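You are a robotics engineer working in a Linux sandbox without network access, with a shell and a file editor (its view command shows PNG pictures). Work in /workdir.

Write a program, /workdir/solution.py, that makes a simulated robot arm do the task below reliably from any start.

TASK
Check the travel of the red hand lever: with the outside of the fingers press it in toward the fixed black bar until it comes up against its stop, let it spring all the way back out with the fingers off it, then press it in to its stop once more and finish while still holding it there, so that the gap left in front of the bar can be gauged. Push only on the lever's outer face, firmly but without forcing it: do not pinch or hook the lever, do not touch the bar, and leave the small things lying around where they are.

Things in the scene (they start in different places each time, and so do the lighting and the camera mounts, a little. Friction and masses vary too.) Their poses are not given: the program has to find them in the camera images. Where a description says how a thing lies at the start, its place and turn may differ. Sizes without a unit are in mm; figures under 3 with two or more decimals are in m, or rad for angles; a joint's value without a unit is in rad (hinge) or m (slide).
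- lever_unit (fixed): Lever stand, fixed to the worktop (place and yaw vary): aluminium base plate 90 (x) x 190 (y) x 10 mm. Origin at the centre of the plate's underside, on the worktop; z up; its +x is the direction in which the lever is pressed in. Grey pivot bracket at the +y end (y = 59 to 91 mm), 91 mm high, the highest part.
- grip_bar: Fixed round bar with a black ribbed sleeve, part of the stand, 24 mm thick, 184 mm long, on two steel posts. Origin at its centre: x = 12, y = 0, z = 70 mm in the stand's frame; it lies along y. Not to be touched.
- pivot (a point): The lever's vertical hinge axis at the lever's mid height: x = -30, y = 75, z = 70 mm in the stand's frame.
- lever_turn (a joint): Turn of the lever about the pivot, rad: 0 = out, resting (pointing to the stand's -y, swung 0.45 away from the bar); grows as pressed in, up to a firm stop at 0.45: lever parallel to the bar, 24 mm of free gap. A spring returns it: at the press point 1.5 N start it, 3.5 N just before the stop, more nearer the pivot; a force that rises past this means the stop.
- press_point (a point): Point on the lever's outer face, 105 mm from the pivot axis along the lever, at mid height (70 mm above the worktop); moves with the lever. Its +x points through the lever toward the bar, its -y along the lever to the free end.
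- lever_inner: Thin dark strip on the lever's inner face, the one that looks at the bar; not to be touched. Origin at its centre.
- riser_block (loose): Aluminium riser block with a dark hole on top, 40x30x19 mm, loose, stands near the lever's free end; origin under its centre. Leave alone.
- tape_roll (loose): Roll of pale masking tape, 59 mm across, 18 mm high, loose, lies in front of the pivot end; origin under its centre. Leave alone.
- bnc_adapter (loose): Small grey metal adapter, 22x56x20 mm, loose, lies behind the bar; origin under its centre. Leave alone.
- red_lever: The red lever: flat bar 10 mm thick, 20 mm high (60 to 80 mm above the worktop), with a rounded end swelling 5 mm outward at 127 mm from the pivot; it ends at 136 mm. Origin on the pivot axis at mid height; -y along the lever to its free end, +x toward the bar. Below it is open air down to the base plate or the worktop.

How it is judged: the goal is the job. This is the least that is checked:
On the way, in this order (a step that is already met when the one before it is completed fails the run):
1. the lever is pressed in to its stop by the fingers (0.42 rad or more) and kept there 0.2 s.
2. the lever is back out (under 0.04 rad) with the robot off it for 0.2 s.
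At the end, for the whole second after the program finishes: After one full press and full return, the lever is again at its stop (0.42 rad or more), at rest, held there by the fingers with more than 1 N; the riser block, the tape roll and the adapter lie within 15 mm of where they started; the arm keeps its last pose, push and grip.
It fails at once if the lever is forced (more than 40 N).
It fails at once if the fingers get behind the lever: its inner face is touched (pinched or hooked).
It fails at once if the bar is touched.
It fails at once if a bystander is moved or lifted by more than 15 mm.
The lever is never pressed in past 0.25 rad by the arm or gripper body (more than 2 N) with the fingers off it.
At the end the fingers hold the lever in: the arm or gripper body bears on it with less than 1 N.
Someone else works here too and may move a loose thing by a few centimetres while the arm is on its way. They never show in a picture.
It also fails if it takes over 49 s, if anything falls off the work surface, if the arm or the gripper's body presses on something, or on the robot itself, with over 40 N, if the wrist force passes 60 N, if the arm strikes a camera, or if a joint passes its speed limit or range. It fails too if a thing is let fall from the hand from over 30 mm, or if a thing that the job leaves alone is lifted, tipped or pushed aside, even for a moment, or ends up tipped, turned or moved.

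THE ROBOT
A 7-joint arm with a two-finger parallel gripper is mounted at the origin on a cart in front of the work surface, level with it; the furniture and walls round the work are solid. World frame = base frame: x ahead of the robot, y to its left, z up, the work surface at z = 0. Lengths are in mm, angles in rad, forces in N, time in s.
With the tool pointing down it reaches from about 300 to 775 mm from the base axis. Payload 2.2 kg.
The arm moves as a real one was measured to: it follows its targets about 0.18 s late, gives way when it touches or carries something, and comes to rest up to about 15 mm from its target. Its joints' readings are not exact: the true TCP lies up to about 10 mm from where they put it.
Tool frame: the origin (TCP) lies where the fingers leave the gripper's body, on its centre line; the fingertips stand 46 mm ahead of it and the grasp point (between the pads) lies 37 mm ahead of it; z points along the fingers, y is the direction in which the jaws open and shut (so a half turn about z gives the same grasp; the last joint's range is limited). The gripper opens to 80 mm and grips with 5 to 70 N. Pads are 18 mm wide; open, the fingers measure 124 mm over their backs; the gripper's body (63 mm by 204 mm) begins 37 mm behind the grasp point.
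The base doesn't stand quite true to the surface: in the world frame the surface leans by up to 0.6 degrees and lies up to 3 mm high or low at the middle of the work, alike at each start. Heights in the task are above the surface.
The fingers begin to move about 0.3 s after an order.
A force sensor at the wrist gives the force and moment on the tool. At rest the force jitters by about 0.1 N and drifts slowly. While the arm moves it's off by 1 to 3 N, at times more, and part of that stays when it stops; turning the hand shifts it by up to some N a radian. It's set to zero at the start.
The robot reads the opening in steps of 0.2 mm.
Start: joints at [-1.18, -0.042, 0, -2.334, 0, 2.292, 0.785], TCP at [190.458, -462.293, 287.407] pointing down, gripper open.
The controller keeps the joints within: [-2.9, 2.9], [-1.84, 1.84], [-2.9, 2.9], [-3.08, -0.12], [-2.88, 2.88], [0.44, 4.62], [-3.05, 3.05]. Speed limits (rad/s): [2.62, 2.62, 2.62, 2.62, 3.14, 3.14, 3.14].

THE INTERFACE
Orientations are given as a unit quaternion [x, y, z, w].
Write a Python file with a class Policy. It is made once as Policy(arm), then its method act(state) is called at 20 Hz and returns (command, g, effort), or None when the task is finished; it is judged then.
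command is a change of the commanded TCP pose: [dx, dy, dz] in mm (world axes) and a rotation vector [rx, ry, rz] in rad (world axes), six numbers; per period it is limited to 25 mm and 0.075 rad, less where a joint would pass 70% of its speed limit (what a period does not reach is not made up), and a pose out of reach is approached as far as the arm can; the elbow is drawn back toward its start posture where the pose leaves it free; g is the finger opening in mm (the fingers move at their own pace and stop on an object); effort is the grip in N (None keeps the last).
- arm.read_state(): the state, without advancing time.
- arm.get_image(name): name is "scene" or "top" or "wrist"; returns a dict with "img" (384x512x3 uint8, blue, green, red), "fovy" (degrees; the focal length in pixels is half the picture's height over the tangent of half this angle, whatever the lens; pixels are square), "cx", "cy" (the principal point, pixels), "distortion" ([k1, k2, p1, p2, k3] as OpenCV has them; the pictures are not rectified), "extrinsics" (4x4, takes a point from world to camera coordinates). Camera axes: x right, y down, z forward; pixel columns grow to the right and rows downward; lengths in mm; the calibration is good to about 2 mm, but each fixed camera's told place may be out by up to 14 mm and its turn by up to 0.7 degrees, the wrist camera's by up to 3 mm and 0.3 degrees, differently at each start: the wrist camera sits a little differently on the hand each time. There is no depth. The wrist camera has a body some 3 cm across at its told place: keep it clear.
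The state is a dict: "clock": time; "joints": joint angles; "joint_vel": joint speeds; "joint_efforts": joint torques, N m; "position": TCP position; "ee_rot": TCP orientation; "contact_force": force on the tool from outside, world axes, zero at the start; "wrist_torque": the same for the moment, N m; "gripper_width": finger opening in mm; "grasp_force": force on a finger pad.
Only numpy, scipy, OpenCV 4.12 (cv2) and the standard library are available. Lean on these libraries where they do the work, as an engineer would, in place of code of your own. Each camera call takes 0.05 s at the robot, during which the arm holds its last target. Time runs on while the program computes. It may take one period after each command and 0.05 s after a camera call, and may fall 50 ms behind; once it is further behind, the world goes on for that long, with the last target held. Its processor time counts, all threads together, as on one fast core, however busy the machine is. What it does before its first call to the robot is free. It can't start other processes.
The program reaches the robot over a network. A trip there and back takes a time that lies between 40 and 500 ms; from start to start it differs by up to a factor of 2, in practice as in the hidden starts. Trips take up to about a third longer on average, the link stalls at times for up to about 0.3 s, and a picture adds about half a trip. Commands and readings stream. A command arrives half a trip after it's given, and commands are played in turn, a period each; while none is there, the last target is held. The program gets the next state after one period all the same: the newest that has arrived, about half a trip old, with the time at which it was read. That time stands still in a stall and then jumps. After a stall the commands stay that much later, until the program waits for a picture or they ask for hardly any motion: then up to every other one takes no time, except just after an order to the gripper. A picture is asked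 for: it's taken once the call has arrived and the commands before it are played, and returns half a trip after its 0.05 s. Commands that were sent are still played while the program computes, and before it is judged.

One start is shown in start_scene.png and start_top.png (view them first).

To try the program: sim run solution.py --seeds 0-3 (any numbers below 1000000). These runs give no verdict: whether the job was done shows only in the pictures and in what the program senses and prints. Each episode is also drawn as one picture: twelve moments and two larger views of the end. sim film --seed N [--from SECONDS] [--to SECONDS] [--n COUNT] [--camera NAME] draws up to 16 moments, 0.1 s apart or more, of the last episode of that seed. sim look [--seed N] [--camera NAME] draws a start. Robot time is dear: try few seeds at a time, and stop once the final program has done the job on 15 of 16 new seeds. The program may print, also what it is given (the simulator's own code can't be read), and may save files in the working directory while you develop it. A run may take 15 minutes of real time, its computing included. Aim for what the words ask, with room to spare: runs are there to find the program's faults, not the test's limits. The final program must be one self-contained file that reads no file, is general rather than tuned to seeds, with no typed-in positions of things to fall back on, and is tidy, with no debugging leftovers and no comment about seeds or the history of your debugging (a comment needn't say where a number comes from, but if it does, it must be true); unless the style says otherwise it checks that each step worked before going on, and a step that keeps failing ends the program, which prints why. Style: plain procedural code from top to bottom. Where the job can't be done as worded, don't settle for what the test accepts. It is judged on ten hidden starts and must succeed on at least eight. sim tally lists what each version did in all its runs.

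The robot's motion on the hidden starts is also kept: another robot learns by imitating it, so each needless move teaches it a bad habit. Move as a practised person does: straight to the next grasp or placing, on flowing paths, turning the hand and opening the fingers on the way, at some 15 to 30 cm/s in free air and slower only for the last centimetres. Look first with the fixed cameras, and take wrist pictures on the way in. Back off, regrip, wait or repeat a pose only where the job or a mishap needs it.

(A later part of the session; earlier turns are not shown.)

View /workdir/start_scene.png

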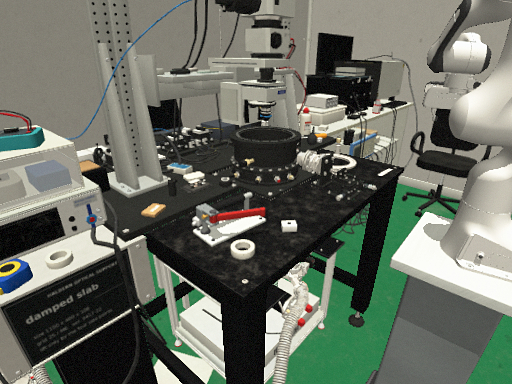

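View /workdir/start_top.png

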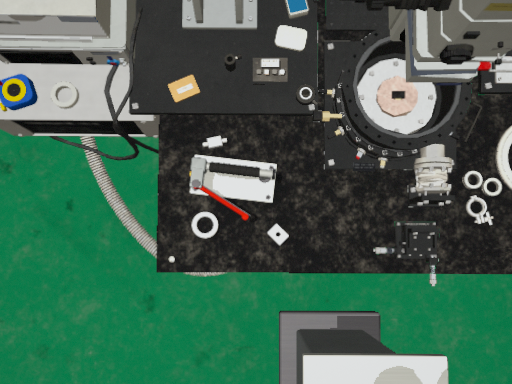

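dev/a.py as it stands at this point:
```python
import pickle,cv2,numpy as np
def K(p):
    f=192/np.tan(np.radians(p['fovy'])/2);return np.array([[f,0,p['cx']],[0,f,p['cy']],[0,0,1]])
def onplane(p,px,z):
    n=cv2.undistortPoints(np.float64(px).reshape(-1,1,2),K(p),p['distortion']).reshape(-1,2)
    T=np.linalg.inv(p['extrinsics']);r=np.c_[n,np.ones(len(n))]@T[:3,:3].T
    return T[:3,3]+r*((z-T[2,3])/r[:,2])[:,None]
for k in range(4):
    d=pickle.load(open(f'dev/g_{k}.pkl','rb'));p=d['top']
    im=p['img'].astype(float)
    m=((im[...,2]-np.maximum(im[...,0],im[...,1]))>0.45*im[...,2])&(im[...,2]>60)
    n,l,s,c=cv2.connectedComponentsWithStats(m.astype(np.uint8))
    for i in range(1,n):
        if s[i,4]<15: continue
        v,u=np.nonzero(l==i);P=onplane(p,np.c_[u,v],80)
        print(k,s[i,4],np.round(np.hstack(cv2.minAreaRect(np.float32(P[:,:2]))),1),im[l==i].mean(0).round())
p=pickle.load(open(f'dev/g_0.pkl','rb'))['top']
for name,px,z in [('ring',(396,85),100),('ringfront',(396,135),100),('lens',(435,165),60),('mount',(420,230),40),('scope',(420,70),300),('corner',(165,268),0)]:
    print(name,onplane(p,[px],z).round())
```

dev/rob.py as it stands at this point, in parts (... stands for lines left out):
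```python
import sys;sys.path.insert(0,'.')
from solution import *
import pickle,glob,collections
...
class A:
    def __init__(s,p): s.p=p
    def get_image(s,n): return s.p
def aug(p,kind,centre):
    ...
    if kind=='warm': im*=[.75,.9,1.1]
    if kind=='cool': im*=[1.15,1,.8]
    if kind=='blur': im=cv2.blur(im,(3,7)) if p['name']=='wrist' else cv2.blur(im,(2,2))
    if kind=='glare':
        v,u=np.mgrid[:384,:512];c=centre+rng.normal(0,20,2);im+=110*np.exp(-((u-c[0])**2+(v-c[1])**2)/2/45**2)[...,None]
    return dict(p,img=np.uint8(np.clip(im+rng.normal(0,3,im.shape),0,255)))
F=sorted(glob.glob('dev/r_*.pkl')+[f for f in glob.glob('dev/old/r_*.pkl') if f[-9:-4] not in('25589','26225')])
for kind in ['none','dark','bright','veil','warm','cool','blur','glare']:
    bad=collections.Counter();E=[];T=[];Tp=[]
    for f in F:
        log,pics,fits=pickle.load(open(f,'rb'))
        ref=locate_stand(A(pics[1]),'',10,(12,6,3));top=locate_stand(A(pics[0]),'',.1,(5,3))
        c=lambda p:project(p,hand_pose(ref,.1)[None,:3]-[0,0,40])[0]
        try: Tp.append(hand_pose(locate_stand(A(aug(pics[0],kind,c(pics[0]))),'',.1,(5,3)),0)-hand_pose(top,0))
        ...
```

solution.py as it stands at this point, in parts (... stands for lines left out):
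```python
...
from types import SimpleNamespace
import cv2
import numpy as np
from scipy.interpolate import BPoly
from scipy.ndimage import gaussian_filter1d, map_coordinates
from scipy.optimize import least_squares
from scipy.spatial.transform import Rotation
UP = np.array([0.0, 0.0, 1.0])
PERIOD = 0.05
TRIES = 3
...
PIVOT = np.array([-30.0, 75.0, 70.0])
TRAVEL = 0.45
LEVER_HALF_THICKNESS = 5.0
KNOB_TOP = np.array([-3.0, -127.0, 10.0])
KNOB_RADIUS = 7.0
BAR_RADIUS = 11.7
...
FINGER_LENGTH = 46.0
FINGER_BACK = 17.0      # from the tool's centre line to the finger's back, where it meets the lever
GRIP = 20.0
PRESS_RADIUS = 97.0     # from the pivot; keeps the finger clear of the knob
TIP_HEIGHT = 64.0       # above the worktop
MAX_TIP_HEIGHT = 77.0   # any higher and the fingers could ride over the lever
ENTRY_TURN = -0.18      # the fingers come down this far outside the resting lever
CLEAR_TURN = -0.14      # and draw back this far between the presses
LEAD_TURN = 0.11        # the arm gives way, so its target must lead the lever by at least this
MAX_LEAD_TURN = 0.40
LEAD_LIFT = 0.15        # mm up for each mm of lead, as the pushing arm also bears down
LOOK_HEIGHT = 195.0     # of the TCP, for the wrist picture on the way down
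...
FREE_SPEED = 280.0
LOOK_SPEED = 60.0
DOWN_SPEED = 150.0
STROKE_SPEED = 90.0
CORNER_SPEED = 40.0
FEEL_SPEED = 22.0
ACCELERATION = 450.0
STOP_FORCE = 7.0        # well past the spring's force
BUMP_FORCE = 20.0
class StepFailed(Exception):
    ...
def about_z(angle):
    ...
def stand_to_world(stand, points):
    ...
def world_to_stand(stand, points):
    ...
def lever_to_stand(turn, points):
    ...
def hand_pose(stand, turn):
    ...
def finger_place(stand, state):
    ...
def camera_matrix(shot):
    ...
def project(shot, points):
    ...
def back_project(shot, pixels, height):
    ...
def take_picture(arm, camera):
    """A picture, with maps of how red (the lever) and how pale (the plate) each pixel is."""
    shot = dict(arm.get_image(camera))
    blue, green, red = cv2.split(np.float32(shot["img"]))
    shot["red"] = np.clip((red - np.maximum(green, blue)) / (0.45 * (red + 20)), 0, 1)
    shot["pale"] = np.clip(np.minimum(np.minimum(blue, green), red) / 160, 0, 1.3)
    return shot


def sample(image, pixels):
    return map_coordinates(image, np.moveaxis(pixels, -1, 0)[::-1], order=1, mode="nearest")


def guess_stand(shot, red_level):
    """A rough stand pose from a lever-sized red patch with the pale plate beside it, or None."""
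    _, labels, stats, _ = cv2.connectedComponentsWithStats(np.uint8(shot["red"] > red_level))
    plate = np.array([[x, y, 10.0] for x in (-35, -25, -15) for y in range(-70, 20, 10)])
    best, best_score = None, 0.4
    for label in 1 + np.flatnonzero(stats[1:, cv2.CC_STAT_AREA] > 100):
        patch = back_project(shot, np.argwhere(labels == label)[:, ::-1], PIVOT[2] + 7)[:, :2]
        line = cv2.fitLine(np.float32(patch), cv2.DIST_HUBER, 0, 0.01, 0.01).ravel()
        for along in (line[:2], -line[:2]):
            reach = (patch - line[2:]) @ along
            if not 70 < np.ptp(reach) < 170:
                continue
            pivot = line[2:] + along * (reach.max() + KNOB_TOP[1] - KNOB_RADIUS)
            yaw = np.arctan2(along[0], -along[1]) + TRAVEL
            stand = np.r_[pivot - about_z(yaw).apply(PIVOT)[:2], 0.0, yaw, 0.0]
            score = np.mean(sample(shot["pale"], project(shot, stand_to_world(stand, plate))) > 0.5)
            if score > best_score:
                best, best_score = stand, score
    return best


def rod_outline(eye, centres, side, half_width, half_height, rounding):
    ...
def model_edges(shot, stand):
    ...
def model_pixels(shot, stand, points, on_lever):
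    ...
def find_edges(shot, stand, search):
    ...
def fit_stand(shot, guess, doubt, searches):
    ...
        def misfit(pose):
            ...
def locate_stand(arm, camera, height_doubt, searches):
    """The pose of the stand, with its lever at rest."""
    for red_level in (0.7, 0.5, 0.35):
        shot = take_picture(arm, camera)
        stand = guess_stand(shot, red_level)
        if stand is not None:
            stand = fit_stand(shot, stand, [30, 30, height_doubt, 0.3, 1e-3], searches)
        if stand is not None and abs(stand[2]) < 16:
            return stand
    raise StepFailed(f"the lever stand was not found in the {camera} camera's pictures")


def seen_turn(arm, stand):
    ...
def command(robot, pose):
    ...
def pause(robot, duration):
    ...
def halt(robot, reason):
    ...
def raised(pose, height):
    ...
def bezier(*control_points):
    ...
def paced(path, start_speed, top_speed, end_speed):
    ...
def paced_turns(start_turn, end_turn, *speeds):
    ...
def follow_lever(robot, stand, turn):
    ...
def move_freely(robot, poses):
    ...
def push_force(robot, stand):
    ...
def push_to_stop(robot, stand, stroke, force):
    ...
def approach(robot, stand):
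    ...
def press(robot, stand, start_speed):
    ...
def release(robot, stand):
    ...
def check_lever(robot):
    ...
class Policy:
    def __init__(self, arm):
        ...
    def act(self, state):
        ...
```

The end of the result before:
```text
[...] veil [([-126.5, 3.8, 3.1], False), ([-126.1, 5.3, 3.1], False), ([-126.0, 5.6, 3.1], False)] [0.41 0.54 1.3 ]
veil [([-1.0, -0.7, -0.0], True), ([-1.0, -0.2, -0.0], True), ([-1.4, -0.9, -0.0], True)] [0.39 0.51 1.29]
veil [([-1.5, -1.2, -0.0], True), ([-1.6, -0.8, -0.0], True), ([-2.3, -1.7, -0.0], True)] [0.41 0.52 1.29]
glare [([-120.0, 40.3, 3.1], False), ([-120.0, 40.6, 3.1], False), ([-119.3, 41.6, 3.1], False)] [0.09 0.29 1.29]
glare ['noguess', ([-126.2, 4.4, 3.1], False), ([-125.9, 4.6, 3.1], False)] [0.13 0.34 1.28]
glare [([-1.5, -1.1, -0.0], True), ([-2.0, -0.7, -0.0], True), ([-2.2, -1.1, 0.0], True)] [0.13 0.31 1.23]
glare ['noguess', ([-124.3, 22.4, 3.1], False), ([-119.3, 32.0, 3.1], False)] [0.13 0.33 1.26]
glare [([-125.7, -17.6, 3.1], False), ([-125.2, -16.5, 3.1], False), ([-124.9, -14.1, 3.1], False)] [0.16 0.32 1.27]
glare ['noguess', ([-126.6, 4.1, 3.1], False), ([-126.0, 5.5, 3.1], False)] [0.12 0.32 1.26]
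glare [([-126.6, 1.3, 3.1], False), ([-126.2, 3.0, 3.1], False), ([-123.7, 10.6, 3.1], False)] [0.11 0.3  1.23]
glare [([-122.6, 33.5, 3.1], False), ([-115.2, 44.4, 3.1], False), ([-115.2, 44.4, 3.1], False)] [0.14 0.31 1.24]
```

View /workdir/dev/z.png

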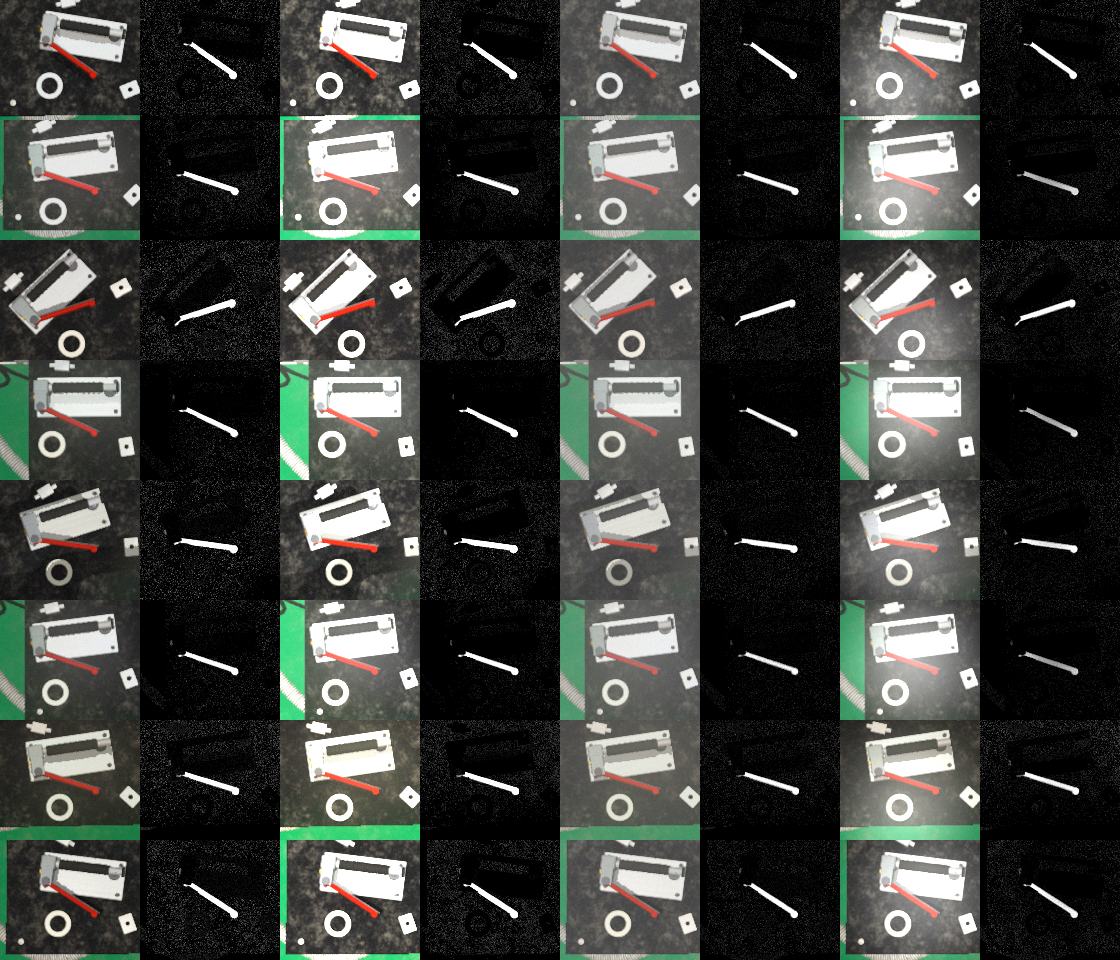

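```bash
cd /workdir; python3 - <<'E'
s=open('solution.py').read()
def rep(a,b):
    global s
    assert s.count(a)==1,a
    s=s.replace(a,b)
rep('''def guess_stand(shot, red_level):
    """A rough stand pose from a lever-sized red patch with the pale plate beside it, or None."""''','''def guess_stands(shot, red_level):
    """Rough stand poses, two for each lever-sized red patch; those with the palest plate come first."""''')
rep("    best, best_score = None, 0.4\n","    guesses = []\n")
rep('''            stand = np.r_[pivot - about_z(yaw).apply(PIVOT)[:2], 0.0, yaw, 0.0]
            score = np.mean(sample(shot["pale"], project(shot, stand_to_world(stand, plate))) > 0.5)
            if score > best_score:
                best, best_score = stand, score
    return best
''','''            guesses.append(np.r_[pivot - about_z(yaw).apply(PIVOT)[:2], 0.0, yaw, 0.0])
    return sorted(guesses, key=lambda stand: -sample(shot["pale"], project(shot, stand_to_world(stand, plate))).mean())
''')
rep('''        stand = guess_stand(shot, red_level)
        if stand is not None:
            stand = fit_stand(shot, stand, [30, 30, height_doubt, 0.3, 1e-3], searches)
        if stand is not None and abs(stand[2]) < 16:
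            return stand
''','''        for guess in guess_stands(shot, red_level):
            stand = fit_stand(shot, guess, [30, 30, height_doubt, 0.3, 1e-3], searches)
            if stand is not None and abs(stand[2]) < 16:
                return stand
''')
rep('''    shot["pale"] = np.clip(np.minimum(np.minimum(blue, green), red) / 160, 0, 1.3)
''','''    grey = np.minimum(np.minimum(blue, green), red)
    shot["pale"] = np.clip(1.3 * grey / max(np.percentile(grey[::4, ::4], 98), 1.0), 0, 1.3)
''')
open('solution.py','w').write(s)
E
sed -i "s/'blur','glare'\]:/'blur','glare','glare','glare']:/" dev/rob.py; python3 dev/rob.py; cat solution.py
```

```text
none 8 {} top [0.04 0.21 0.   0.  ] wrist [0.05 0.11 0.23 0.  ] nan [0 0 0] turn [0.446, -0.006, 0.445] [0.454, -0.002, 0.453]
dark 8 {} top [0.07 0.16 0.   0.  ] wrist [0.14 0.26 0.62 0.  ] nan [0 0 0] turn [0.446, -0.008, 0.445] [0.453, -0.003, 0.453]
bright 8 {} top [0.38 0.47 0.   0.  ] wrist [0.39 0.54 0.95 0.  ] nan [0 0 0] turn [0.446, -0.005, 0.446] [0.455, 0.0, 0.455]
veil 8 {} top [0.09 0.28 0.   0.  ] wrist [0.17 0.26 0.76 0.  ] nan [0 0 0] turn [0.446, -0.009, 0.444] [0.453, -0.004, 0.453]
warm 8 {} top [0.09 0.2  0.   0.  ] wrist [0.07 0.24 0.39 0.  ] nan [0 0 0] turn [0.446, -0.006, 0.445] [0.454, -0.001, 0.453]
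cool 8 {} top [0.24 0.29 0.   0.  ] wrist [0.14 0.27 0.64 0.  ] nan [0 0 0] turn [0.446, -0.008, 0.445] [0.453, -0.003, 0.453]
blur 8 {} top [1.3  1.43 0.   0.  ] wrist [0.36 0.93 1.75 0.  ] nan [0 0 0] turn [0.446, -0.006, 0.445] [0.454, -0.0, 0.454]
glare 8 {} top [0.4  0.63 0.   0.01] wrist [0.09 0.23 0.45 0.  ] nan [0 0 0] turn [0.446, -0.007, 0.445] [0.454, -0.003, 0.453]
glare 8 {} top [0.4  0.49 0.   0.  ] wrist [0.1  0.26 0.52 0.  ] nan [0 0 0] turn [0.446, -0.007, 0.445] [0.454, -0.003, 0.453]
glare 8 {} top [0.36 0.66 0.   0.  ] wrist [0.36 1.06 0.54 0.  ] nan [0 0 0] turn [0.446, -0.006, 0.445] [0.454, -0.002, 0.453]
"""Check the travel of the red hand lever: press it to its stop, let it return, press and hold.

The top camera finds the stand and a wrist picture on the way down refines its pose. The back
of the closed fingers then follows the lever's arc; the stop is felt with the force sensor, and
every stroke is confirmed in a wrist picture.

Units are mm, rad, N and s. A stand pose is [x, y, z, yaw, lever turn]; a hand pose is
[x, y, z, yaw] of the TCP with the tool pointing down.
"""
from types import SimpleNamespace

import cv2
import numpy as np
from scipy.interpolate import BPoly
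from scipy.ndimage import gaussian_filter1d, map_coordinates
from scipy.optimize import least_squares
from scipy.spatial.transform import Rotation

UP = np.array([0.0, 0.0, 1.0])
PERIOD = 0.05
TRIES = 3

# The stand in its own frame, and the lever in the lever's frame.
PIVOT = np.array([-30.0, 75.0, 70.0])
TRAVEL = 0.45
LEVER_HALF_THICKNESS = 5.0
KNOB_TOP = np.array([-3.0, -127.0, 10.0])
KNOB_RADIUS = 7.0
BAR_RADIUS = 11.7

# The closed fingers and where they meet the lever.
FINGER_LENGTH = 46.0
FINGER_BACK = 17.0      # from the tool's centre line to the finger's back, where it meets the lever
GRIP = 20.0
PRESS_RADIUS = 97.0     # from the pivot; keeps the finger clear of the knob
TIP_HEIGHT = 64.0       # above the worktop
MAX_TIP_HEIGHT = 77.0   # any higher and the fingers could ride over the lever
ENTRY_TURN = -0.18      # the fingers come down this far outside the resting lever
CLEAR_TURN = -0.14      # and draw back this far between the presses
LEAD_TURN = 0.11        # the arm gives way, so its target must lead the lever by at least this
MAX_LEAD_TURN = 0.40
LEAD_LIFT = 0.15        # mm up for each mm of lead, as the pushing arm also bears down
LOOK_HEIGHT = 195.0     # of the TCP, for the wrist picture on the way down

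# Speeds, and the forces that end a move.
FREE_SPEED = 280.0
LOOK_SPEED = 60.0
DOWN_SPEED = 150.0
STROKE_SPEED = 90.0
CORNER_SPEED = 40.0
FEEL_SPEED = 22.0
ACCELERATION = 450.0
STOP_FORCE = 7.0        # well past the spring's force
BUMP_FORCE = 20.0


class StepFailed(Exception):
    """A step of the job did not work; the message says why."""


# ---------------------------------------------------------------- geometry

def about_z(angle):
    return Rotation.from_rotvec(angle * UP)


def stand_to_world(stand, points):
    return about_z(stand[3]).apply(points) + stand[:3]


def world_to_stand(stand, points):
    return about_z(-stand[3]).apply(points - stand[:3])


def lever_to_stand(turn, points):
    return about_z(turn - TRAVEL).apply(points) + PIVOT


def hand_pose(stand, turn):
    """The hand pose that lays the back of the fingers on the lever's outer face at this turn."""
    tcp = [-LEVER_HALF_THICKNESS - FINGER_BACK, -PRESS_RADIUS, TIP_HEIGHT + FINGER_LENGTH - PIVOT[2]]
    yaw = stand[3] + min(turn - TRAVEL, 0.0) + np.pi / 2
    return np.r_[stand_to_world(stand, lever_to_stand(turn, tcp)), yaw]


def finger_place(stand, state):
    """The lever turn at which the fingers stand, and the height of their tips above the worktop."""
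    tip = state["position"] + Rotation.from_quat(state["ee_rot"]).apply(FINGER_LENGTH * UP)
    x, y, z = world_to_stand(stand, tip) - PIVOT
    offset = np.arcsin(min((LEVER_HALF_THICKNESS + FINGER_BACK) / np.hypot(x, y), 1.0))
    return TRAVEL + np.arctan2(x, -y) + offset, z + PIVOT[2]


# ---------------------------------------------------------------- vision

def camera_matrix(shot):
    focal = shot["img"].shape[0] / 2 / np.tan(np.radians(shot["fovy"]) / 2)
    return np.array([[focal, 0, shot["cx"]], [0, focal, shot["cy"]], [0, 0, 1]])


def project(shot, points):
    seen = points @ shot["extrinsics"][:3, :3].T + shot["extrinsics"][:3, 3]
    return cv2.projectPoints(seen, np.zeros(3), np.zeros(3), camera_matrix(shot), shot["distortion"])[0][:, 0]


def back_project(shot, pixels, height):
    flat = cv2.undistortPoints(np.float64(pixels)[:, None], camera_matrix(shot), shot["distortion"])[:, 0]
    camera = np.linalg.inv(shot["extrinsics"])
    rays = np.c_[flat, np.ones(len(flat))] @ camera[:3, :3].T
    return camera[:3, 3] + rays * (height - camera[2, 3]) / rays[:, 2:]


def take_picture(arm, camera):
    """A picture, with maps of how red (the lever) and how pale (the plate) each pixel is."""
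    shot = dict(arm.get_image(camera))
    blue, green, red = cv2.split(np.float32(shot["img"]))
    shot["red"] = np.clip((red - np.maximum(green, blue)) / (0.45 * (red + 20)), 0, 1)
    grey = np.minimum(np.minimum(blue, green), red)
    shot["pale"] = np.clip(1.3 * grey / max(np.percentile(grey[::4, ::4], 98), 1.0), 0, 1.3)
    return shot


def sample(image, pixels):
    return map_coordinates(image, np.moveaxis(pixels, -1, 0)[::-1], order=1, mode="nearest")


def guess_stands(shot, red_level):
    """Rough stand poses, two for each lever-sized red patch; those with the palest plate come first."""
    _, labels, stats, _ = cv2.connectedComponentsWithStats(np.uint8(shot["red"] > red_level))
    plate = np.array([[x, y, 10.0] for x in (-35, -25, -15) for y in range(-70, 20, 10)])
    guesses = []
    for label in 1 + np.flatnonzero(stats[1:, cv2.CC_STAT_AREA] > 100):
        patch = back_project(shot, np.argwhere(labels == label)[:, ::-1], PIVOT[2] + 7)[:, :2]
        line = cv2.fitLine(np.float32(patch), cv2.DIST_HUBER, 0, 0.01, 0.01).ravel()
        for along in (line[:2], -line[:2]):
            reach = (patch - line[2:]) @ along
            if not 70 < np.ptp(reach) < 170:
                continue
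            pivot = line[2:] + along * (reach.max() + KNOB_TOP[1] - KNOB_RADIUS)
            yaw = np.arctan2(along[0], -along[1]) + TRAVEL
            guesses.append(np.r_[pivot - about_z(yaw).apply(PIVOT)[:2], 0.0, yaw, 0.0])
    return sorted(guesses, key=lambda stand: -sample(shot["pale"], project(shot, stand_to_world(stand, plate))).mean())


def rod_outline(eye, centres, side, half_width, half_height, rounding):
    """Outline points and normals, on its -x or +x side, of a round-edged rod that lies along y."""
    normals = np.cross([0, 1, 0], centres - eye)
    normals *= side * np.sign(normals[:, :1]) / np.linalg.norm(normals, axis=1, keepdims=True)
    corner = np.sign(normals) * [half_width - rounding, 0, half_height - rounding]
    return centres + corner + rounding * normals, normals


def model_edges(shot, stand):
    """Edge points, normals that lead out of the red or pale area, and which points are the lever's."""
    eye = world_to_stand(stand, np.linalg.inv(shot["extrinsics"])[:3, 3])
    eye_from_lever = about_z(TRAVEL - stand[4]).apply(eye - PIVOT)
    spine = np.linspace([-1, -25, 0], [-1, -112, 0], 24)  # of the red part: the dark strip hides some
    angles = np.linspace(1.15 * np.pi, 1.85 * np.pi, 12)
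    rim = np.c_[np.cos(angles), np.sin(angles), 0 * angles]
    lever = [rod_outline(eye_from_lever, spine, side, 4.6, 10, 3) for side in (-1, 1)]
    lever.append((KNOB_TOP + KNOB_RADIUS * rim, rim))

    front = np.linspace([-45, -90, 6], [-45, 90, 6], 36), np.tile([-1, 0, 0], (36, 1))
    end = np.linspace([-41, -95, 9], [0, -95, 9], 16), np.tile([0, -1, 0], (16, 1))
    back = np.linspace([45, -70, 9], [45, 40, 9], 20), np.tile([1, 0, 0], (20, 1))
    bar, bar_normals = rod_outline(eye, np.linspace([12, -55, 70], [12, 40, 70], 20), -1, *[BAR_RADIUS] * 3)
    if bar_normals[0] @ (back[0][0] - bar[0]) < 0:  # the bar hides the plate's back edge
        back = bar, -bar_normals

    points, normals = (np.vstack(column) for column in zip(*lever, front, end, back))
    return points, normals, np.arange(len(points)) < sum(len(part) for part, _ in lever)


def model_pixels(shot, stand, points, on_lever):
    points = np.where(on_lever[:, None], lever_to_stand(stand[4], points), points)
    return project(shot, stand_to_world(stand, points))


def find_edges(shot, stand, search):
    """Look across each model edge, up to `search` pixels either way, for the steepest fall."""
    points, normals, on_lever = model_edges(shot, stand)
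    pixels = model_pixels(shot, stand, points, on_lever)
    outward = model_pixels(shot, stand, points + normals, on_lever) - pixels
    tangent = model_pixels(shot, stand, points + np.cross(normals, UP), on_lever) - pixels
    across = tangent[:, ::-1] * [1, -1] / np.linalg.norm(tangent, axis=1, keepdims=True)
    across *= np.sign(np.sum(across * outward, axis=1, keepdims=True))
    steps = np.arange(-search, search + 0.1, 0.25)
    probes = pixels[:, None] + steps[:, None] * across[:, None]
    profiles = np.where(on_lever[:, None], sample(shot["red"], probes), sample(shot["pale"], probes))
    fall = -gaussian_filter1d(profiles, 3, order=1, mode="nearest")
    in_view = np.all((pixels > 3) & (pixels < np.array(shot["red"].shape[::-1]) - 4), axis=1)
    found = in_view & (fall.max(axis=1) > 0.03)
    edges = pixels + steps[fall.argmax(axis=1), None] * across
    return points[found], on_lever[found], edges[found], across[found]


def fit_stand(shot, guess, doubt, searches):
    """Fit the stand's outline to the picture, from a guess good to about `doubt`; None if it won't fit."""
    stand = guess
    for search in searches:
        points, on_lever, edges, across = find_edges(shot, stand, search)
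        if len(points) < 40:
            return None

        def misfit(pose):
            offsets = np.sum((model_pixels(shot, pose, points, on_lever) - edges) * across, axis=1)
            return np.r_[offsets, (pose - guess) / doubt]

        fit = least_squares(misfit, stand, loss="cauchy", f_scale=search / 4,
                            x_scale=[1, 1, 1, 0.01, 0.01], ftol=1e-3, max_nfev=10)
        stand = fit.x
    agrees = np.abs(fit.fun[:len(points)]) < 2.5
    return stand if min(np.sum(agrees & on_lever), np.sum(agrees & ~on_lever)) >= 20 else None


def locate_stand(arm, camera, height_doubt, searches):
    """The pose of the stand, with its lever at rest."""
    for red_level in (0.7, 0.5, 0.35):
        shot = take_picture(arm, camera)
        for guess in guess_stands(shot, red_level):
            stand = fit_stand(shot, guess, [30, 30, height_doubt, 0.3, 1e-3], searches)
            if stand is not None and abs(stand[2]) < 16:
                return stand
    raise StepFailed(f"the lever stand was not found in the {camera} camera's pictures")


def seen_turn(arm, stand):
    """The lever's turn against the plate and the bar, from a wrist picture; NaN if it is not seen."""
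    shot = take_picture(arm, "wrist")
    turns = np.arange(-0.03, TRAVEL + 0.04, 0.01)
    spine = np.linspace([0, -30, 5], [0, -120, 5], 16)
    spines = np.vstack([lever_to_stand(turn, spine) for turn in turns])
    redness = sample(shot["red"], project(shot, stand_to_world(stand, spines))).reshape(len(turns), -1).mean(axis=1)
    guess = np.r_[stand[:4], np.mean(turns[redness >= 0.8 * redness.max()])]
    fitted = fit_stand(shot, guess, [3, 3, 3, 0.02, 0.1], (14, 7, 4))
    return np.nan if fitted is None else fitted[4]


# ---------------------------------------------------------------- motion

def command(robot, pose):
    """Move the target to this hand pose for one period, with the fingers shut."""
    step = pose - robot.target
    robot.target = pose
    yield np.r_[step[:3], step[3] * UP], 0.0, GRIP


def pause(robot, duration):
    for _ in range(round(duration / PERIOD)):
        yield from command(robot, robot.target)


def halt(robot, reason):
    """Bring the target back to where the arm is, so that it stops pushing, and fail the step."""
    for pose in np.linspace(robot.target, np.r_[robot.state["position"], robot.target[3]], 6)[1:]:
        yield from command(robot, pose)
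    raise StepFailed(reason)


def raised(pose, height):
    return pose + [0, 0, height, 0]


def bezier(*control_points):
    return BPoly(np.array(control_points)[:, None], [0, 1])(np.linspace(0, 1, 400))


def paced(path, start_speed, top_speed, end_speed):
    """Poses along the path, one for each period, with even speeding up and slowing down."""
    gone = np.r_[0, np.cumsum(np.linalg.norm(np.diff(path[:, :3], axis=0), axis=1))]
    speed = np.sqrt(np.minimum(start_speed ** 2 + 2 * ACCELERATION * gone,
                               end_speed ** 2 + 2 * ACCELERATION * (gone[-1] - gone))).clip(max=top_speed)
    times = np.r_[0, np.cumsum(2 * np.diff(gone) / (speed[1:] + speed[:-1]))]
    ticks = np.linspace(0, times[-1], int(np.ceil(times[-1] / PERIOD)) + 1)[1:]
    return np.column_stack([np.interp(ticks, times, column) for column in path.T])


def paced_turns(start_turn, end_turn, *speeds):
    """Lever turns, one for each period, for a stroke with these speeds at the fingers."""
    return paced(np.linspace([start_turn], [end_turn], 60) * PRESS_RADIUS, *speeds)[:, 0] / PRESS_RADIUS


def follow_lever(robot, stand, turn):
    """Move the target to this turn on the lever's arc for one period."""
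    robot.turn = turn
    lead = max(turn - TRAVEL, 0.0) * PRESS_RADIUS
    yield from command(robot, raised(hand_pose(stand, turn), LEAD_LIFT * lead))


def move_freely(robot, poses):
    """Follow the poses through free air; stop at a bump."""
    for pose in poses:
        if np.linalg.norm(robot.state["contact_force"]) > BUMP_FORCE:
            yield from halt(robot, "the hand bumped into something on its way to the lever")
        yield from command(robot, pose)


def push_force(robot, stand):
    """How hard the fingers push in the direction in which the lever meets its stop."""
    return (robot.idle_force - robot.state["contact_force"]) @ about_z(stand[3]).apply([1, 0, 0])


def push_to_stop(robot, stand, stroke, force):
    """Follow the stroke's turns, then creep on, until this force is met near the end of the travel."""
    while True:
        turn, height = finger_place(stand, robot.state)
        if turn > TRAVEL - 0.2 and push_force(robot, stand) > force:
            return
        if turn > 0 and height > MAX_TIP_HEIGHT:
            yield from halt(robot, f"the fingertips are too high for the lever, at {height:.0f} mm")
        if np.linalg.norm(robot.state["contact_force"] - robot.idle_force) > BUMP_FORCE:
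            yield from halt(robot, f"the fingers are blocked at a lever turn of {turn:.2f} rad")
        if turn > TRAVEL + 0.1 or robot.turn > TRAVEL + MAX_LEAD_TURN:
            yield from halt(robot, "no stop was felt where the lever's travel should end")
        creep = FEEL_SPEED * PERIOD / PRESS_RADIUS if robot.fresh else 0.0  # never feel on stale readings
        yield from follow_lever(robot, stand, next(stroke, robot.turn + creep))


# ---------------------------------------------------------------- the job

def approach(robot, stand):
    """Sweep over and come down outside the lever; returns the stand pose seen on the way down."""
    start, entry = robot.target, hand_pose(stand, ENTRY_TURN)
    outward = np.r_[start[:2] + entry[:2], 0, 0]
    bulge = start + 0.35 * (entry - start) + 130 * outward / np.linalg.norm(outward)
    bulge[2] = start[2]
    path = bezier(start, bulge, raised(entry, 230), raised(entry, 160), entry)
    path = path[path[:, 2] >= LOOK_HEIGHT]
    yield from move_freely(robot, paced(path, 0, FREE_SPEED, LOOK_SPEED))

    stand = locate_stand(robot.arm, "wrist", 10, (12, 6, 3))
    entry = hand_pose(stand, ENTRY_TURN)
    heading = (path[-1] - path[-2]) / np.linalg.norm(path[-1] - path[-2])
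    path = bezier(robot.target, robot.target + 15 * heading, raised(entry, 60), raised(entry, 35), entry)
    yield from move_freely(robot, paced(path, LOOK_SPEED, DOWN_SPEED, CORNER_SPEED))
    robot.turn = ENTRY_TURN
    return stand


def press(robot, stand, start_speed):
    """Press the lever in along its arc, feel for the stop, and confirm it while holding there."""
    robot.idle_force = robot.state["contact_force"]
    stroke = iter(paced_turns(robot.turn, TRAVEL + LEAD_TURN, start_speed, STROKE_SPEED, FEEL_SPEED))
    for attempt in range(TRIES):
        yield from push_to_stop(robot, stand, stroke, STOP_FORCE + 3 * attempt)
        yield from pause(robot, 0.1)
        turn = seen_turn(robot.arm, stand)
        yield from pause(robot, PERIOD)
        force = push_force(robot, stand)
        if turn > TRAVEL - 0.025 and force > STOP_FORCE - 1:
            print(f"pressed to the stop: lever at {turn:.3f} rad, held with {force:.1f} N")
            return
    raise StepFailed(f"the lever is not held at its stop: seen at {turn:.3f} rad, pushed with {force:.1f} N")


def release(robot, stand):
    """Draw back off the lever and confirm that it has sprung all the way out."""
    for attempt in range(TRIES):
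        clear_turn = CLEAR_TURN - 0.05 * attempt
        for target_turn in paced_turns(robot.turn, clear_turn, 0, 1.5 * STROKE_SPEED, 0):
            yield from follow_lever(robot, stand, target_turn)
        yield from pause(robot, 0.2)
        turn = seen_turn(robot.arm, stand)
        yield from pause(robot, PERIOD)
        gap = (turn - finger_place(stand, robot.state)[0]) * PRESS_RADIUS
        if turn < 0.025 and gap > 3:
            print(f"sprung back: lever at {turn:.3f} rad, fingers {gap:.0f} mm off it")
            return
    raise StepFailed(f"the lever has not sprung back free: seen at {turn:.3f} rad, fingers {gap:.0f} mm off it")


def check_lever(robot):
    """The whole job; yields one command for each period."""
    tool_x = Rotation.from_quat(robot.state["ee_rot"]).apply([1, 0, 0])
    robot.target = np.r_[robot.state["position"], np.arctan2(tool_x[1], tool_x[0])]
    try:
        stand = locate_stand(robot.arm, "top", 0.1, (5, 3))
        stand = yield from approach(robot, stand)
        yield from press(robot, stand, CORNER_SPEED)
        yield from release(robot, stand)
        yield from press(robot, stand, 0)
    except StepFailed as failure:
        print(f"giving up: {failure}")


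class Policy:
    def __init__(self, arm):
        self.robot = SimpleNamespace(arm=arm, state=None)
        self.job = check_lever(self.robot)

    def act(self, state):
        self.robot.fresh = self.robot.state is None or state["clock"] > self.robot.state["clock"]
        self.robot.state = state
        return next(self.job, None)
```

```bash
cd /workdir; python3 - <<'E'
s=open('solution.py').read()
def rep(a,b):
    global s
    assert s.count(a)==1,a
    s=s.replace(a,b)
rep('''    """Follow the poses through free air; stop at a bump."""
    for pose in poses:
        if np.linalg.norm(robot.state["contact_force"]) > BUMP_FORCE:
            yield from halt(robot, "the hand bumped into something on its way to the lever")
''','''    """Follow the poses through free air, tracking the force sensor's drift; stop at a bump."""
    for pose in poses:
        if np.linalg.norm(robot.state["contact_force"]) > BUMP_FORCE:
            yield from halt(robot, "the hand bumped into something on its way to the lever")
        robot.idle_force = 0.85 * robot.idle_force + 0.15 * robot.state["contact_force"]
''')
rep('''    robot.idle_force = robot.state["contact_force"]
    stroke =''','''    stroke =''')
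rep('''mm off it")
            return
''','''mm off it")
            robot.idle_force = robot.state["contact_force"]
            return
''')
rep('''def approach(robot, stand):''','''def approach(robot, rough_stand):''')
rep("start, entry = robot.target, hand_pose(stand, ENTRY_TURN)","start, entry = robot.target, hand_pose(rough_stand, ENTRY_TURN)")
rep('''    stand = locate_stand(robot.arm, "wrist", 10, (12, 6, 3))
''','''    stand = locate_stand(robot.arm, "wrist", height_doubt=10, searches=(12, 6, 3))
    if np.linalg.norm(stand[:2] - rough_stand[:2]) > 60 or abs(stand[3] - rough_stand[3]) > 0.2:
        raise StepFailed("the wrist camera and the top camera disagree on where the stand is")
''')
rep('''        stand = locate_stand(robot.arm, "top", 0.1, (5, 3))
        stand = yield from approach(robot, stand)
        yield from press(robot, stand, CORNER_SPEED)
        yield from release(robot, stand)
        yield from press(robot, stand, 0)
''','''        rough_stand = locate_stand(robot.arm, "top", height_doubt=0.1, searches=(5, 3))
        stand = yield from approach(robot, rough_stand)
        yield from press(robot, stand, start_speed=CORNER_SPEED)
        yield from release(robot, stand)
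        yield from press(robot, stand, start_speed=0)
''')
rep('''        self.robot = SimpleNamespace(arm=arm, state=None)
''','''        self.robot = SimpleNamespace(
            arm=arm,
            state=None,              # the newest reading
            fresh=True,              # False while the link stalls and the reading is an old one
            target=None,             # the commanded hand pose
            turn=None,               # the target's place on the lever's arc
            idle_force=np.zeros(3),  # what the force sensor reads with nothing touching
        )
''')
rep('''    return sorted(guesses, key=lambda stand: -sample(shot["pale"], project(shot, stand_to_world(stand, plate))).mean())
''','''    paleness = [sample(shot["pale"], project(shot, stand_to_world(stand, plate))).mean() for stand in guesses]
    return [guesses[index] for index in np.argsort(paleness)[::-1]]
''')
rep('''    spines = np.vstack([lever_to_stand(turn, spine) for turn in turns])
    redness = sample(shot["red"], project(shot, stand_to_world(stand, spines))).reshape(len(turns), -1).mean(axis=1)
''','''    spines = stand_to_world(stand, np.vstack([lever_to_stand(turn, spine) for turn in turns]))
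    redness = sample(shot["red"], project(shot, spines)).reshape(len(turns), -1).mean(axis=1)
''')
rep('''    """The pose of the stand, with its lever at rest."""''','''    """The pose of the stand, with its lever at rest; each new try accepts a paler red."""''')
rep('''    outward = np.r_[start[:2] + entry[:2], 0, 0]
''','''    outward = np.r_[start[:2] + entry[:2], 0, 0]  # the path bows away from the arm's base
''')
open('solution.py','w').write(s)
E
python3 dev/rob.py | head -3; sim run solution.py --seeds 100-107
```

```text
none 8 {} top [0.04 0.21 0.   0.  ] wrist [0.05 0.11 0.23 0.  ] nan [0 0 0] turn [0.446, -0.006, 0.445] [0.454, -0.002, 0.453]
dark 8 {} top [0.07 0.16 0.   0.  ] wrist [0.14 0.26 0.62 0.  ] nan [0 0 0] turn [0.446, -0.008, 0.445] [0.453, -0.003, 0.453]
bright 8 {} top [0.38 0.47 0.   0.  ] wrist [0.39 0.54 0.95 0.  ] nan [0 0 0] turn [0.446, -0.005, 0.446] [0.455, 0.0, 0.455]
seed 100: ran (10.5 s)
  peaks (forces smoothed over 0.04 s; joint_speed as a share of its limit): {'wrist_N': 11.14, 'joint_speed': 0.41}
  printed:
    pressed to the stop: lever at 0.445 rad, held with 9.2 N
    sprung back: lever at -0.007 rad, fingers 12 mm off it
    pressed to the stop: lever at 0.444 rad, held with 9.0 N
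seed 101: ran (11.02 s)
  peaks (forces smoothed over 0.04 s; joint_speed as a share of its limit): {'wrist_N': 13.92, 'joint_speed': 0.41}
  printed:
    pressed to the stop: lever at 0.449 rad, held with 10.2 N
    sprung back: lever at -0.006 rad, fingers 12 mm off it
    pressed to the stop: lever at 0.448 rad, held with 8.2 N
seed 102: ran (10.22 s)
  peaks (forces smoothed over 0.04 s; joint_speed as a share of its limit): {'wrist_N': 14.56, 'joint_speed': 0.4}
  printed:
    pressed to the stop: lever at 0.448 rad, held with 11.3 N
    sprung back: lever at -0.006 rad, fingers 12 mm off it
    pressed to the stop: lever at 0.447 rad, held with 7.9 N
seed 103: ran (9.7 s)
  peaks (forces smoothed over 0.04 s; joint_speed as a share of its limit): {'wrist_N': 12.57, 'joint_speed': 0.36}
  printed:
    pressed to the stop: lever at 0.449 rad, held with 8.2 N
    sprung back: lever at -0.004 rad, fingers 12 mm off it
    pressed to the stop: lever at 0.450 rad, held with 7.3 N
seed 104: ran (10.56 s)
  peaks (forces smoothed over 0.04 s; joint_speed as a share of its limit): {'wrist_N': 11.98, 'joint_speed': 0.42}
  printed:
    pressed to the stop: lever at 0.445 rad, held with 9.0 N
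    sprung back: lever at -0.006 rad, fingers 12 mm off it
    pressed to the stop: lever at 0.446 rad, held with 9.5 N
seed 105: ran (10.28 s)
  peaks (forces smoothed over 0.04 s; joint_speed as a share of its limit): {'wrist_N': 13.69, 'joint_speed': 0.4}
  printed:
    pressed to the stop: lever at 0.449 rad, held with 10.6 N
    sprung back: lever at -0.005 rad, fingers 12 mm off it
    pressed to the stop: lever at 0.449 rad, held with 8.5 N
seed 106: ran (10.41 s)
  peaks (forces smoothed over 0.04 s; joint_speed as a share of its limit): {'wrist_N': 12.91, 'joint_speed': 0.4}
  printed:
    pressed to the stop: lever at 0.451 rad, held with 8.7 N
    sprung back: lever at -0.002 rad, fingers 12 mm off it
    pressed to the stop: lever at 0.450 rad, held with 9.3 N
seed 107: ran (9.97 s)
  peaks (forces smoothed over 0.04 s; joint_speed as a share of its limit): {'wrist_N': 13.42, 'joint_speed': 0.4}
  printed:
    pressed to the stop: lever at 0.450 rad, held with 9.8 N
    sprung back: lever at -0.004 rad, fingers 12 mm off it
    pressed to the stop: lever at 0.450 rad, held with 8.6 N
seed 100 drawn, picture: /workdir/pics/film_33_100.png
seed 101 drawn, picture: /workdir/pics/film_33_101.png
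seed 102 drawn, picture: /workdir/pics/film_33_102.png
seed 103 drawn, picture: /workdir/pics/film_33_103.png
seed 104 drawn, picture: /workdir/pics/film_33_104.png
seed 105 drawn, picture: /workdir/pics/film_33_105.png
seed 106 drawn, picture: /workdir/pics/film_33_106.png
seed 107 drawn, picture: /workdir/pics/film_33_107.png
8 run
```

View /workdir/pics/film_33_103.png

```bash
cd /workdir; sim film --seed 103 --from 3 --to 9 --n 16 --camera wrist
```

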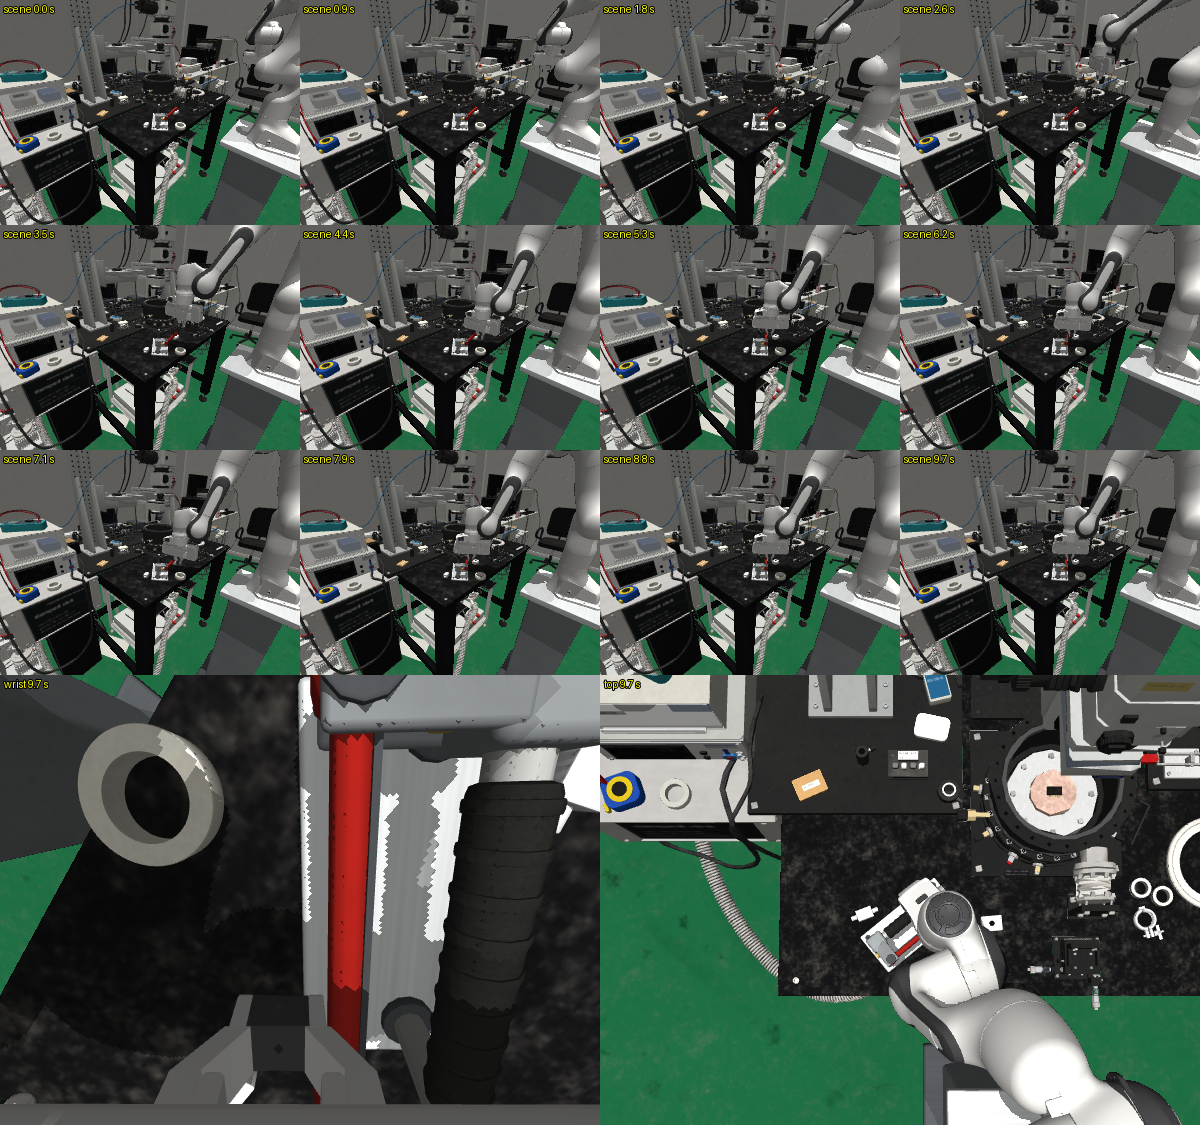

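```text
picture: /workdir/pics/part_0_103.png
```

View /workdir/pics/part_0_103.png

```bash
cd /workdir; sim run solution.py --seeds 108-115; python3 - <<'E'
import cv2,glob,numpy as np
T=[]
for s in range(100,116):
    im=cv2.imread(sorted(glob.glob(f'pics/film_*_{s}.png'))[-1]);t=cv2.resize(im[675:],None,fx=.36,fy=.36,interpolation=cv2.INTER_AREA)
    cv2.putText(t,str(s),(60,20),0,.6,(0,255,255),2);T.append(t)
cv2.imwrite('dev/z.png',np.vstack([np.hstack(T[i:i+4]) for i in range(0,16,4)]))
E
```

View /workdir/dev/z.png

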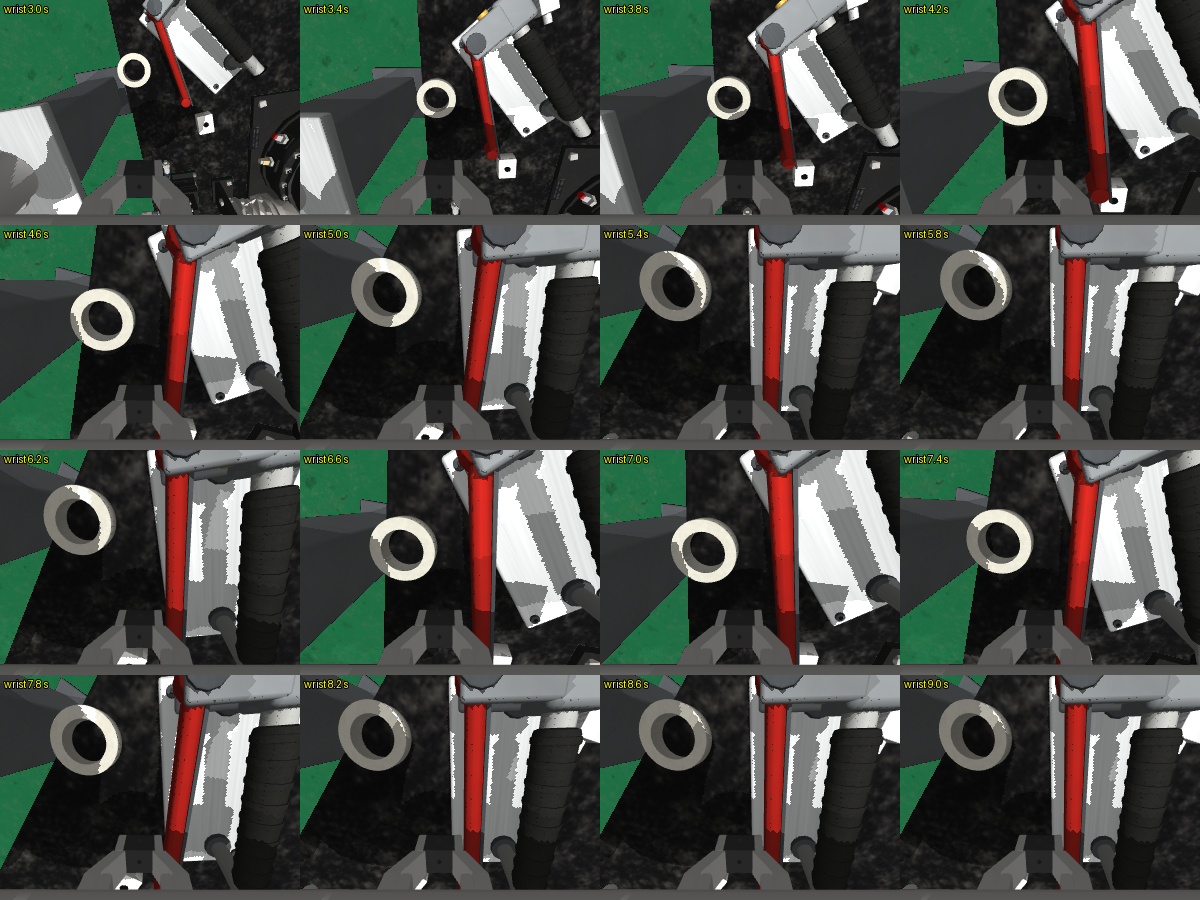

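```text
seed 108: ran (10.26 s)
  peaks (forces smoothed over 0.04 s; joint_speed as a share of its limit): {'wrist_N': 13.31, 'joint_speed': 0.4}
  printed:
    pressed to the stop: lever at 0.448 rad, held with 9.6 N
    sprung back: lever at -0.005 rad, fingers 12 mm off it
    pressed to the stop: lever at 0.447 rad, held with 8.5 N
seed 109: ran (10.24 s)
  peaks (forces smoothed over 0.04 s; joint_speed as a share of its limit): {'wrist_N': 12.3, 'joint_speed': 0.43}
  printed:
    pressed to the stop: lever at 0.446 rad, held with 9.2 N
    sprung back: lever at -0.005 rad, fingers 13 mm off it
    pressed to the stop: lever at 0.445 rad, held with 7.2 N
seed 110: ran (9.95 s)
  peaks (forces smoothed over 0.04 s; joint_speed as a share of its limit): {'wrist_N': 12.85, 'joint_speed': 0.4}
  printed:
    pressed to the stop: lever at 0.449 rad, held with 9.8 N
    sprung back: lever at -0.005 rad, fingers 12 mm off it
    pressed to the stop: lever at 0.448 rad, held with 8.3 N
seed 111: ran (10.61 s)
  peaks (forces smoothed over 0.04 s; joint_speed as a share of its limit): {'wrist_N': 13.97, 'joint_speed': 0.42}
  printed:
    pressed to the stop: lever at 0.450 rad, held with 9.8 N
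    sprung back: lever at -0.003 rad, fingers 12 mm off it
    pressed to the stop: lever at 0.449 rad, held with 9.6 N
seed 112: ran (10.28 s)
  peaks (forces smoothed over 0.04 s; joint_speed as a share of its limit): {'wrist_N': 11.68, 'joint_speed': 0.44}
  printed:
    pressed to the stop: lever at 0.449 rad, held with 10.4 N
    sprung back: lever at 0.002 rad, fingers 13 mm off it
    pressed to the stop: lever at 0.447 rad, held with 7.7 N
seed 113: ran (10.25 s)
  peaks (forces smoothed over 0.04 s; joint_speed as a share of its limit): {'wrist_N': 14.39, 'joint_speed': 0.39}
  printed:
    pressed to the stop: lever at 0.445 rad, held with 9.6 N
    sprung back: lever at -0.007 rad, fingers 11 mm off it
    pressed to the stop: lever at 0.445 rad, held with 8.6 N
seed 114: ran (10.08 s)
  peaks (forces smoothed over 0.04 s; joint_speed as a share of its limit): {'wrist_N': 12.9, 'joint_speed': 0.37}
  printed:
    pressed to the stop: lever at 0.449 rad, held with 9.6 N
    sprung back: lever at -0.006 rad, fingers 12 mm off it
    pressed to the stop: lever at 0.449 rad, held with 8.2 N
seed 115: ran (10.28 s)
  peaks (forces smoothed over 0.04 s; joint_speed as a share of its limit): {'wrist_N': 13.42, 'joint_speed': 0.41}
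  printed:
    pressed to the stop: lever at 0.448 rad, held with 9.4 N
    sprung back: lever at -0.005 rad, fingers 13 mm off it
    pressed to the stop: lever at 0.448 rad, held with 8.3 N
seed 108 drawn, picture: /workdir/pics/film_41_108.png
seed 109 drawn, picture: /workdir/pics/film_41_109.png
seed 110 drawn, picture: /workdir/pics/film_41_110.png
seed 111 drawn, picture: /workdir/pics/film_41_111.png
seed 112 drawn, picture: /workdir/pics/film_41_112.png
seed 113 drawn, picture: /workdir/pics/film_41_113.png
seed 114 drawn, picture: /workdir/pics/film_41_114.png
seed 115 drawn, picture: /workdir/pics/film_41_115.png
8 run
```

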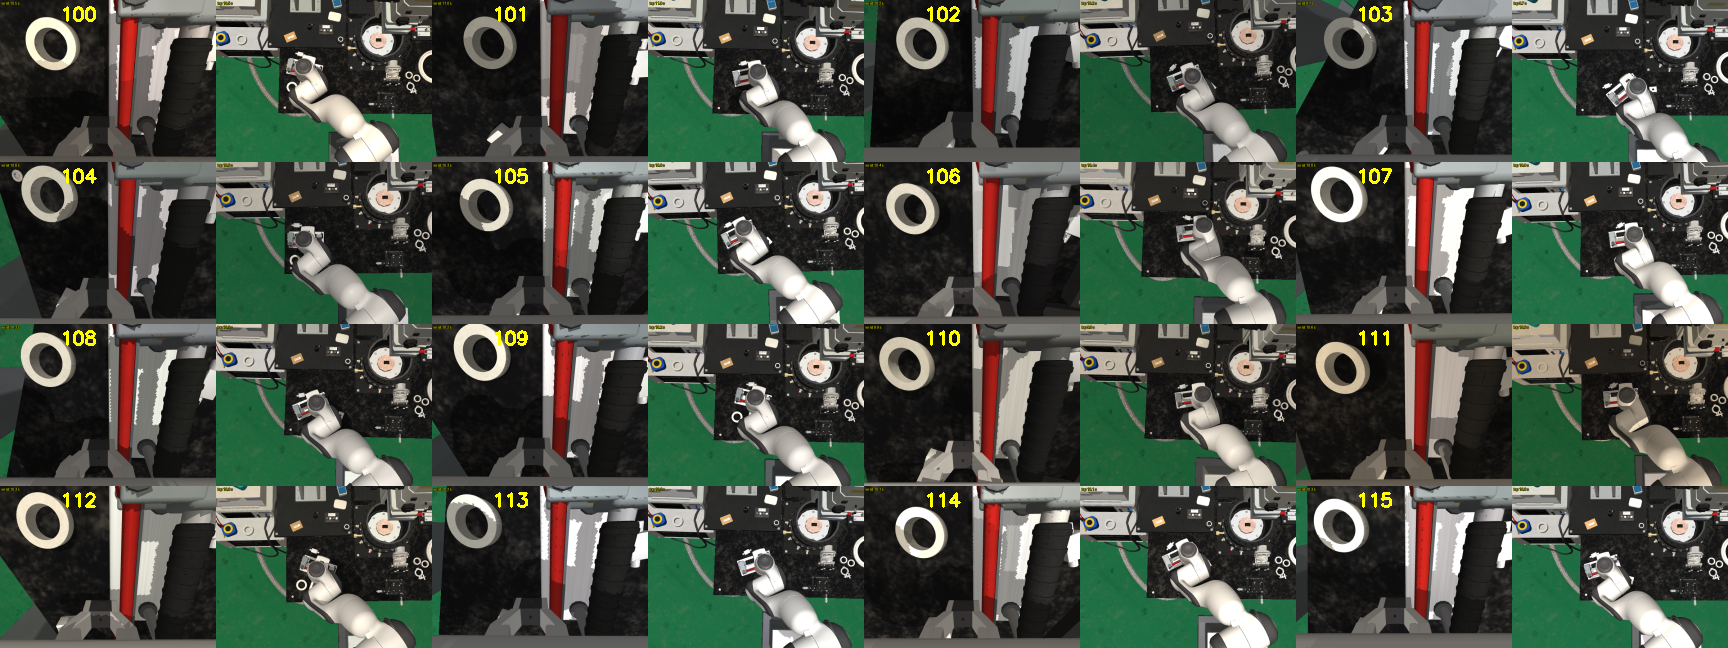

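```bash
cd /workdir; sim tally; grep -n -i "seed\|pickle\|open(" solution.py; awk 'length>120' solution.py; wc -l solution.py
```

```text
version 1, dev/grab.py: 4 runs, on seeds 0-3; peak wrist force 0 N, highest fall 0 mm, largest shift of a thing to be left alone 0 mm
version 2, dev/explore.py: 3 runs, on seeds 4-6; peak wrist force 1 N, highest fall 0 mm, largest shift of a thing to be left alone 0 mm
version 3, dev/explore.py: 4 runs, on seeds 7-10; peak wrist force 3 N, highest fall 0 mm, largest shift of a thing to be left alone 0 mm
version 4, dev/logged.py: 2 runs, on seeds 11-12; peak wrist force 15 N, highest fall 0 mm, largest shift of a thing to be left alone 0 mm
version 5, dev/logged.py: 4 runs, on seeds 13-16; peak wrist force 15 N, highest fall 0 mm, largest shift of a thing to be left alone 0 mm
version 6, dev/logged.py: 4 runs, on seeds 17-20; peak wrist force 22 N, highest fall 0 mm, largest shift of a thing to be left alone 0 mm
version 7, dev/logged.py: 4 runs, on seeds 17-20; peak wrist force 14 N, highest fall 0 mm, largest shift of a thing to be left alone 0 mm
version 8, solution.py as it stands: 16 runs, on seeds 100-115; peak wrist force 15 N, highest fall 0 mm, largest shift of a thing to be left alone 0 mm
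405 solution.py
```

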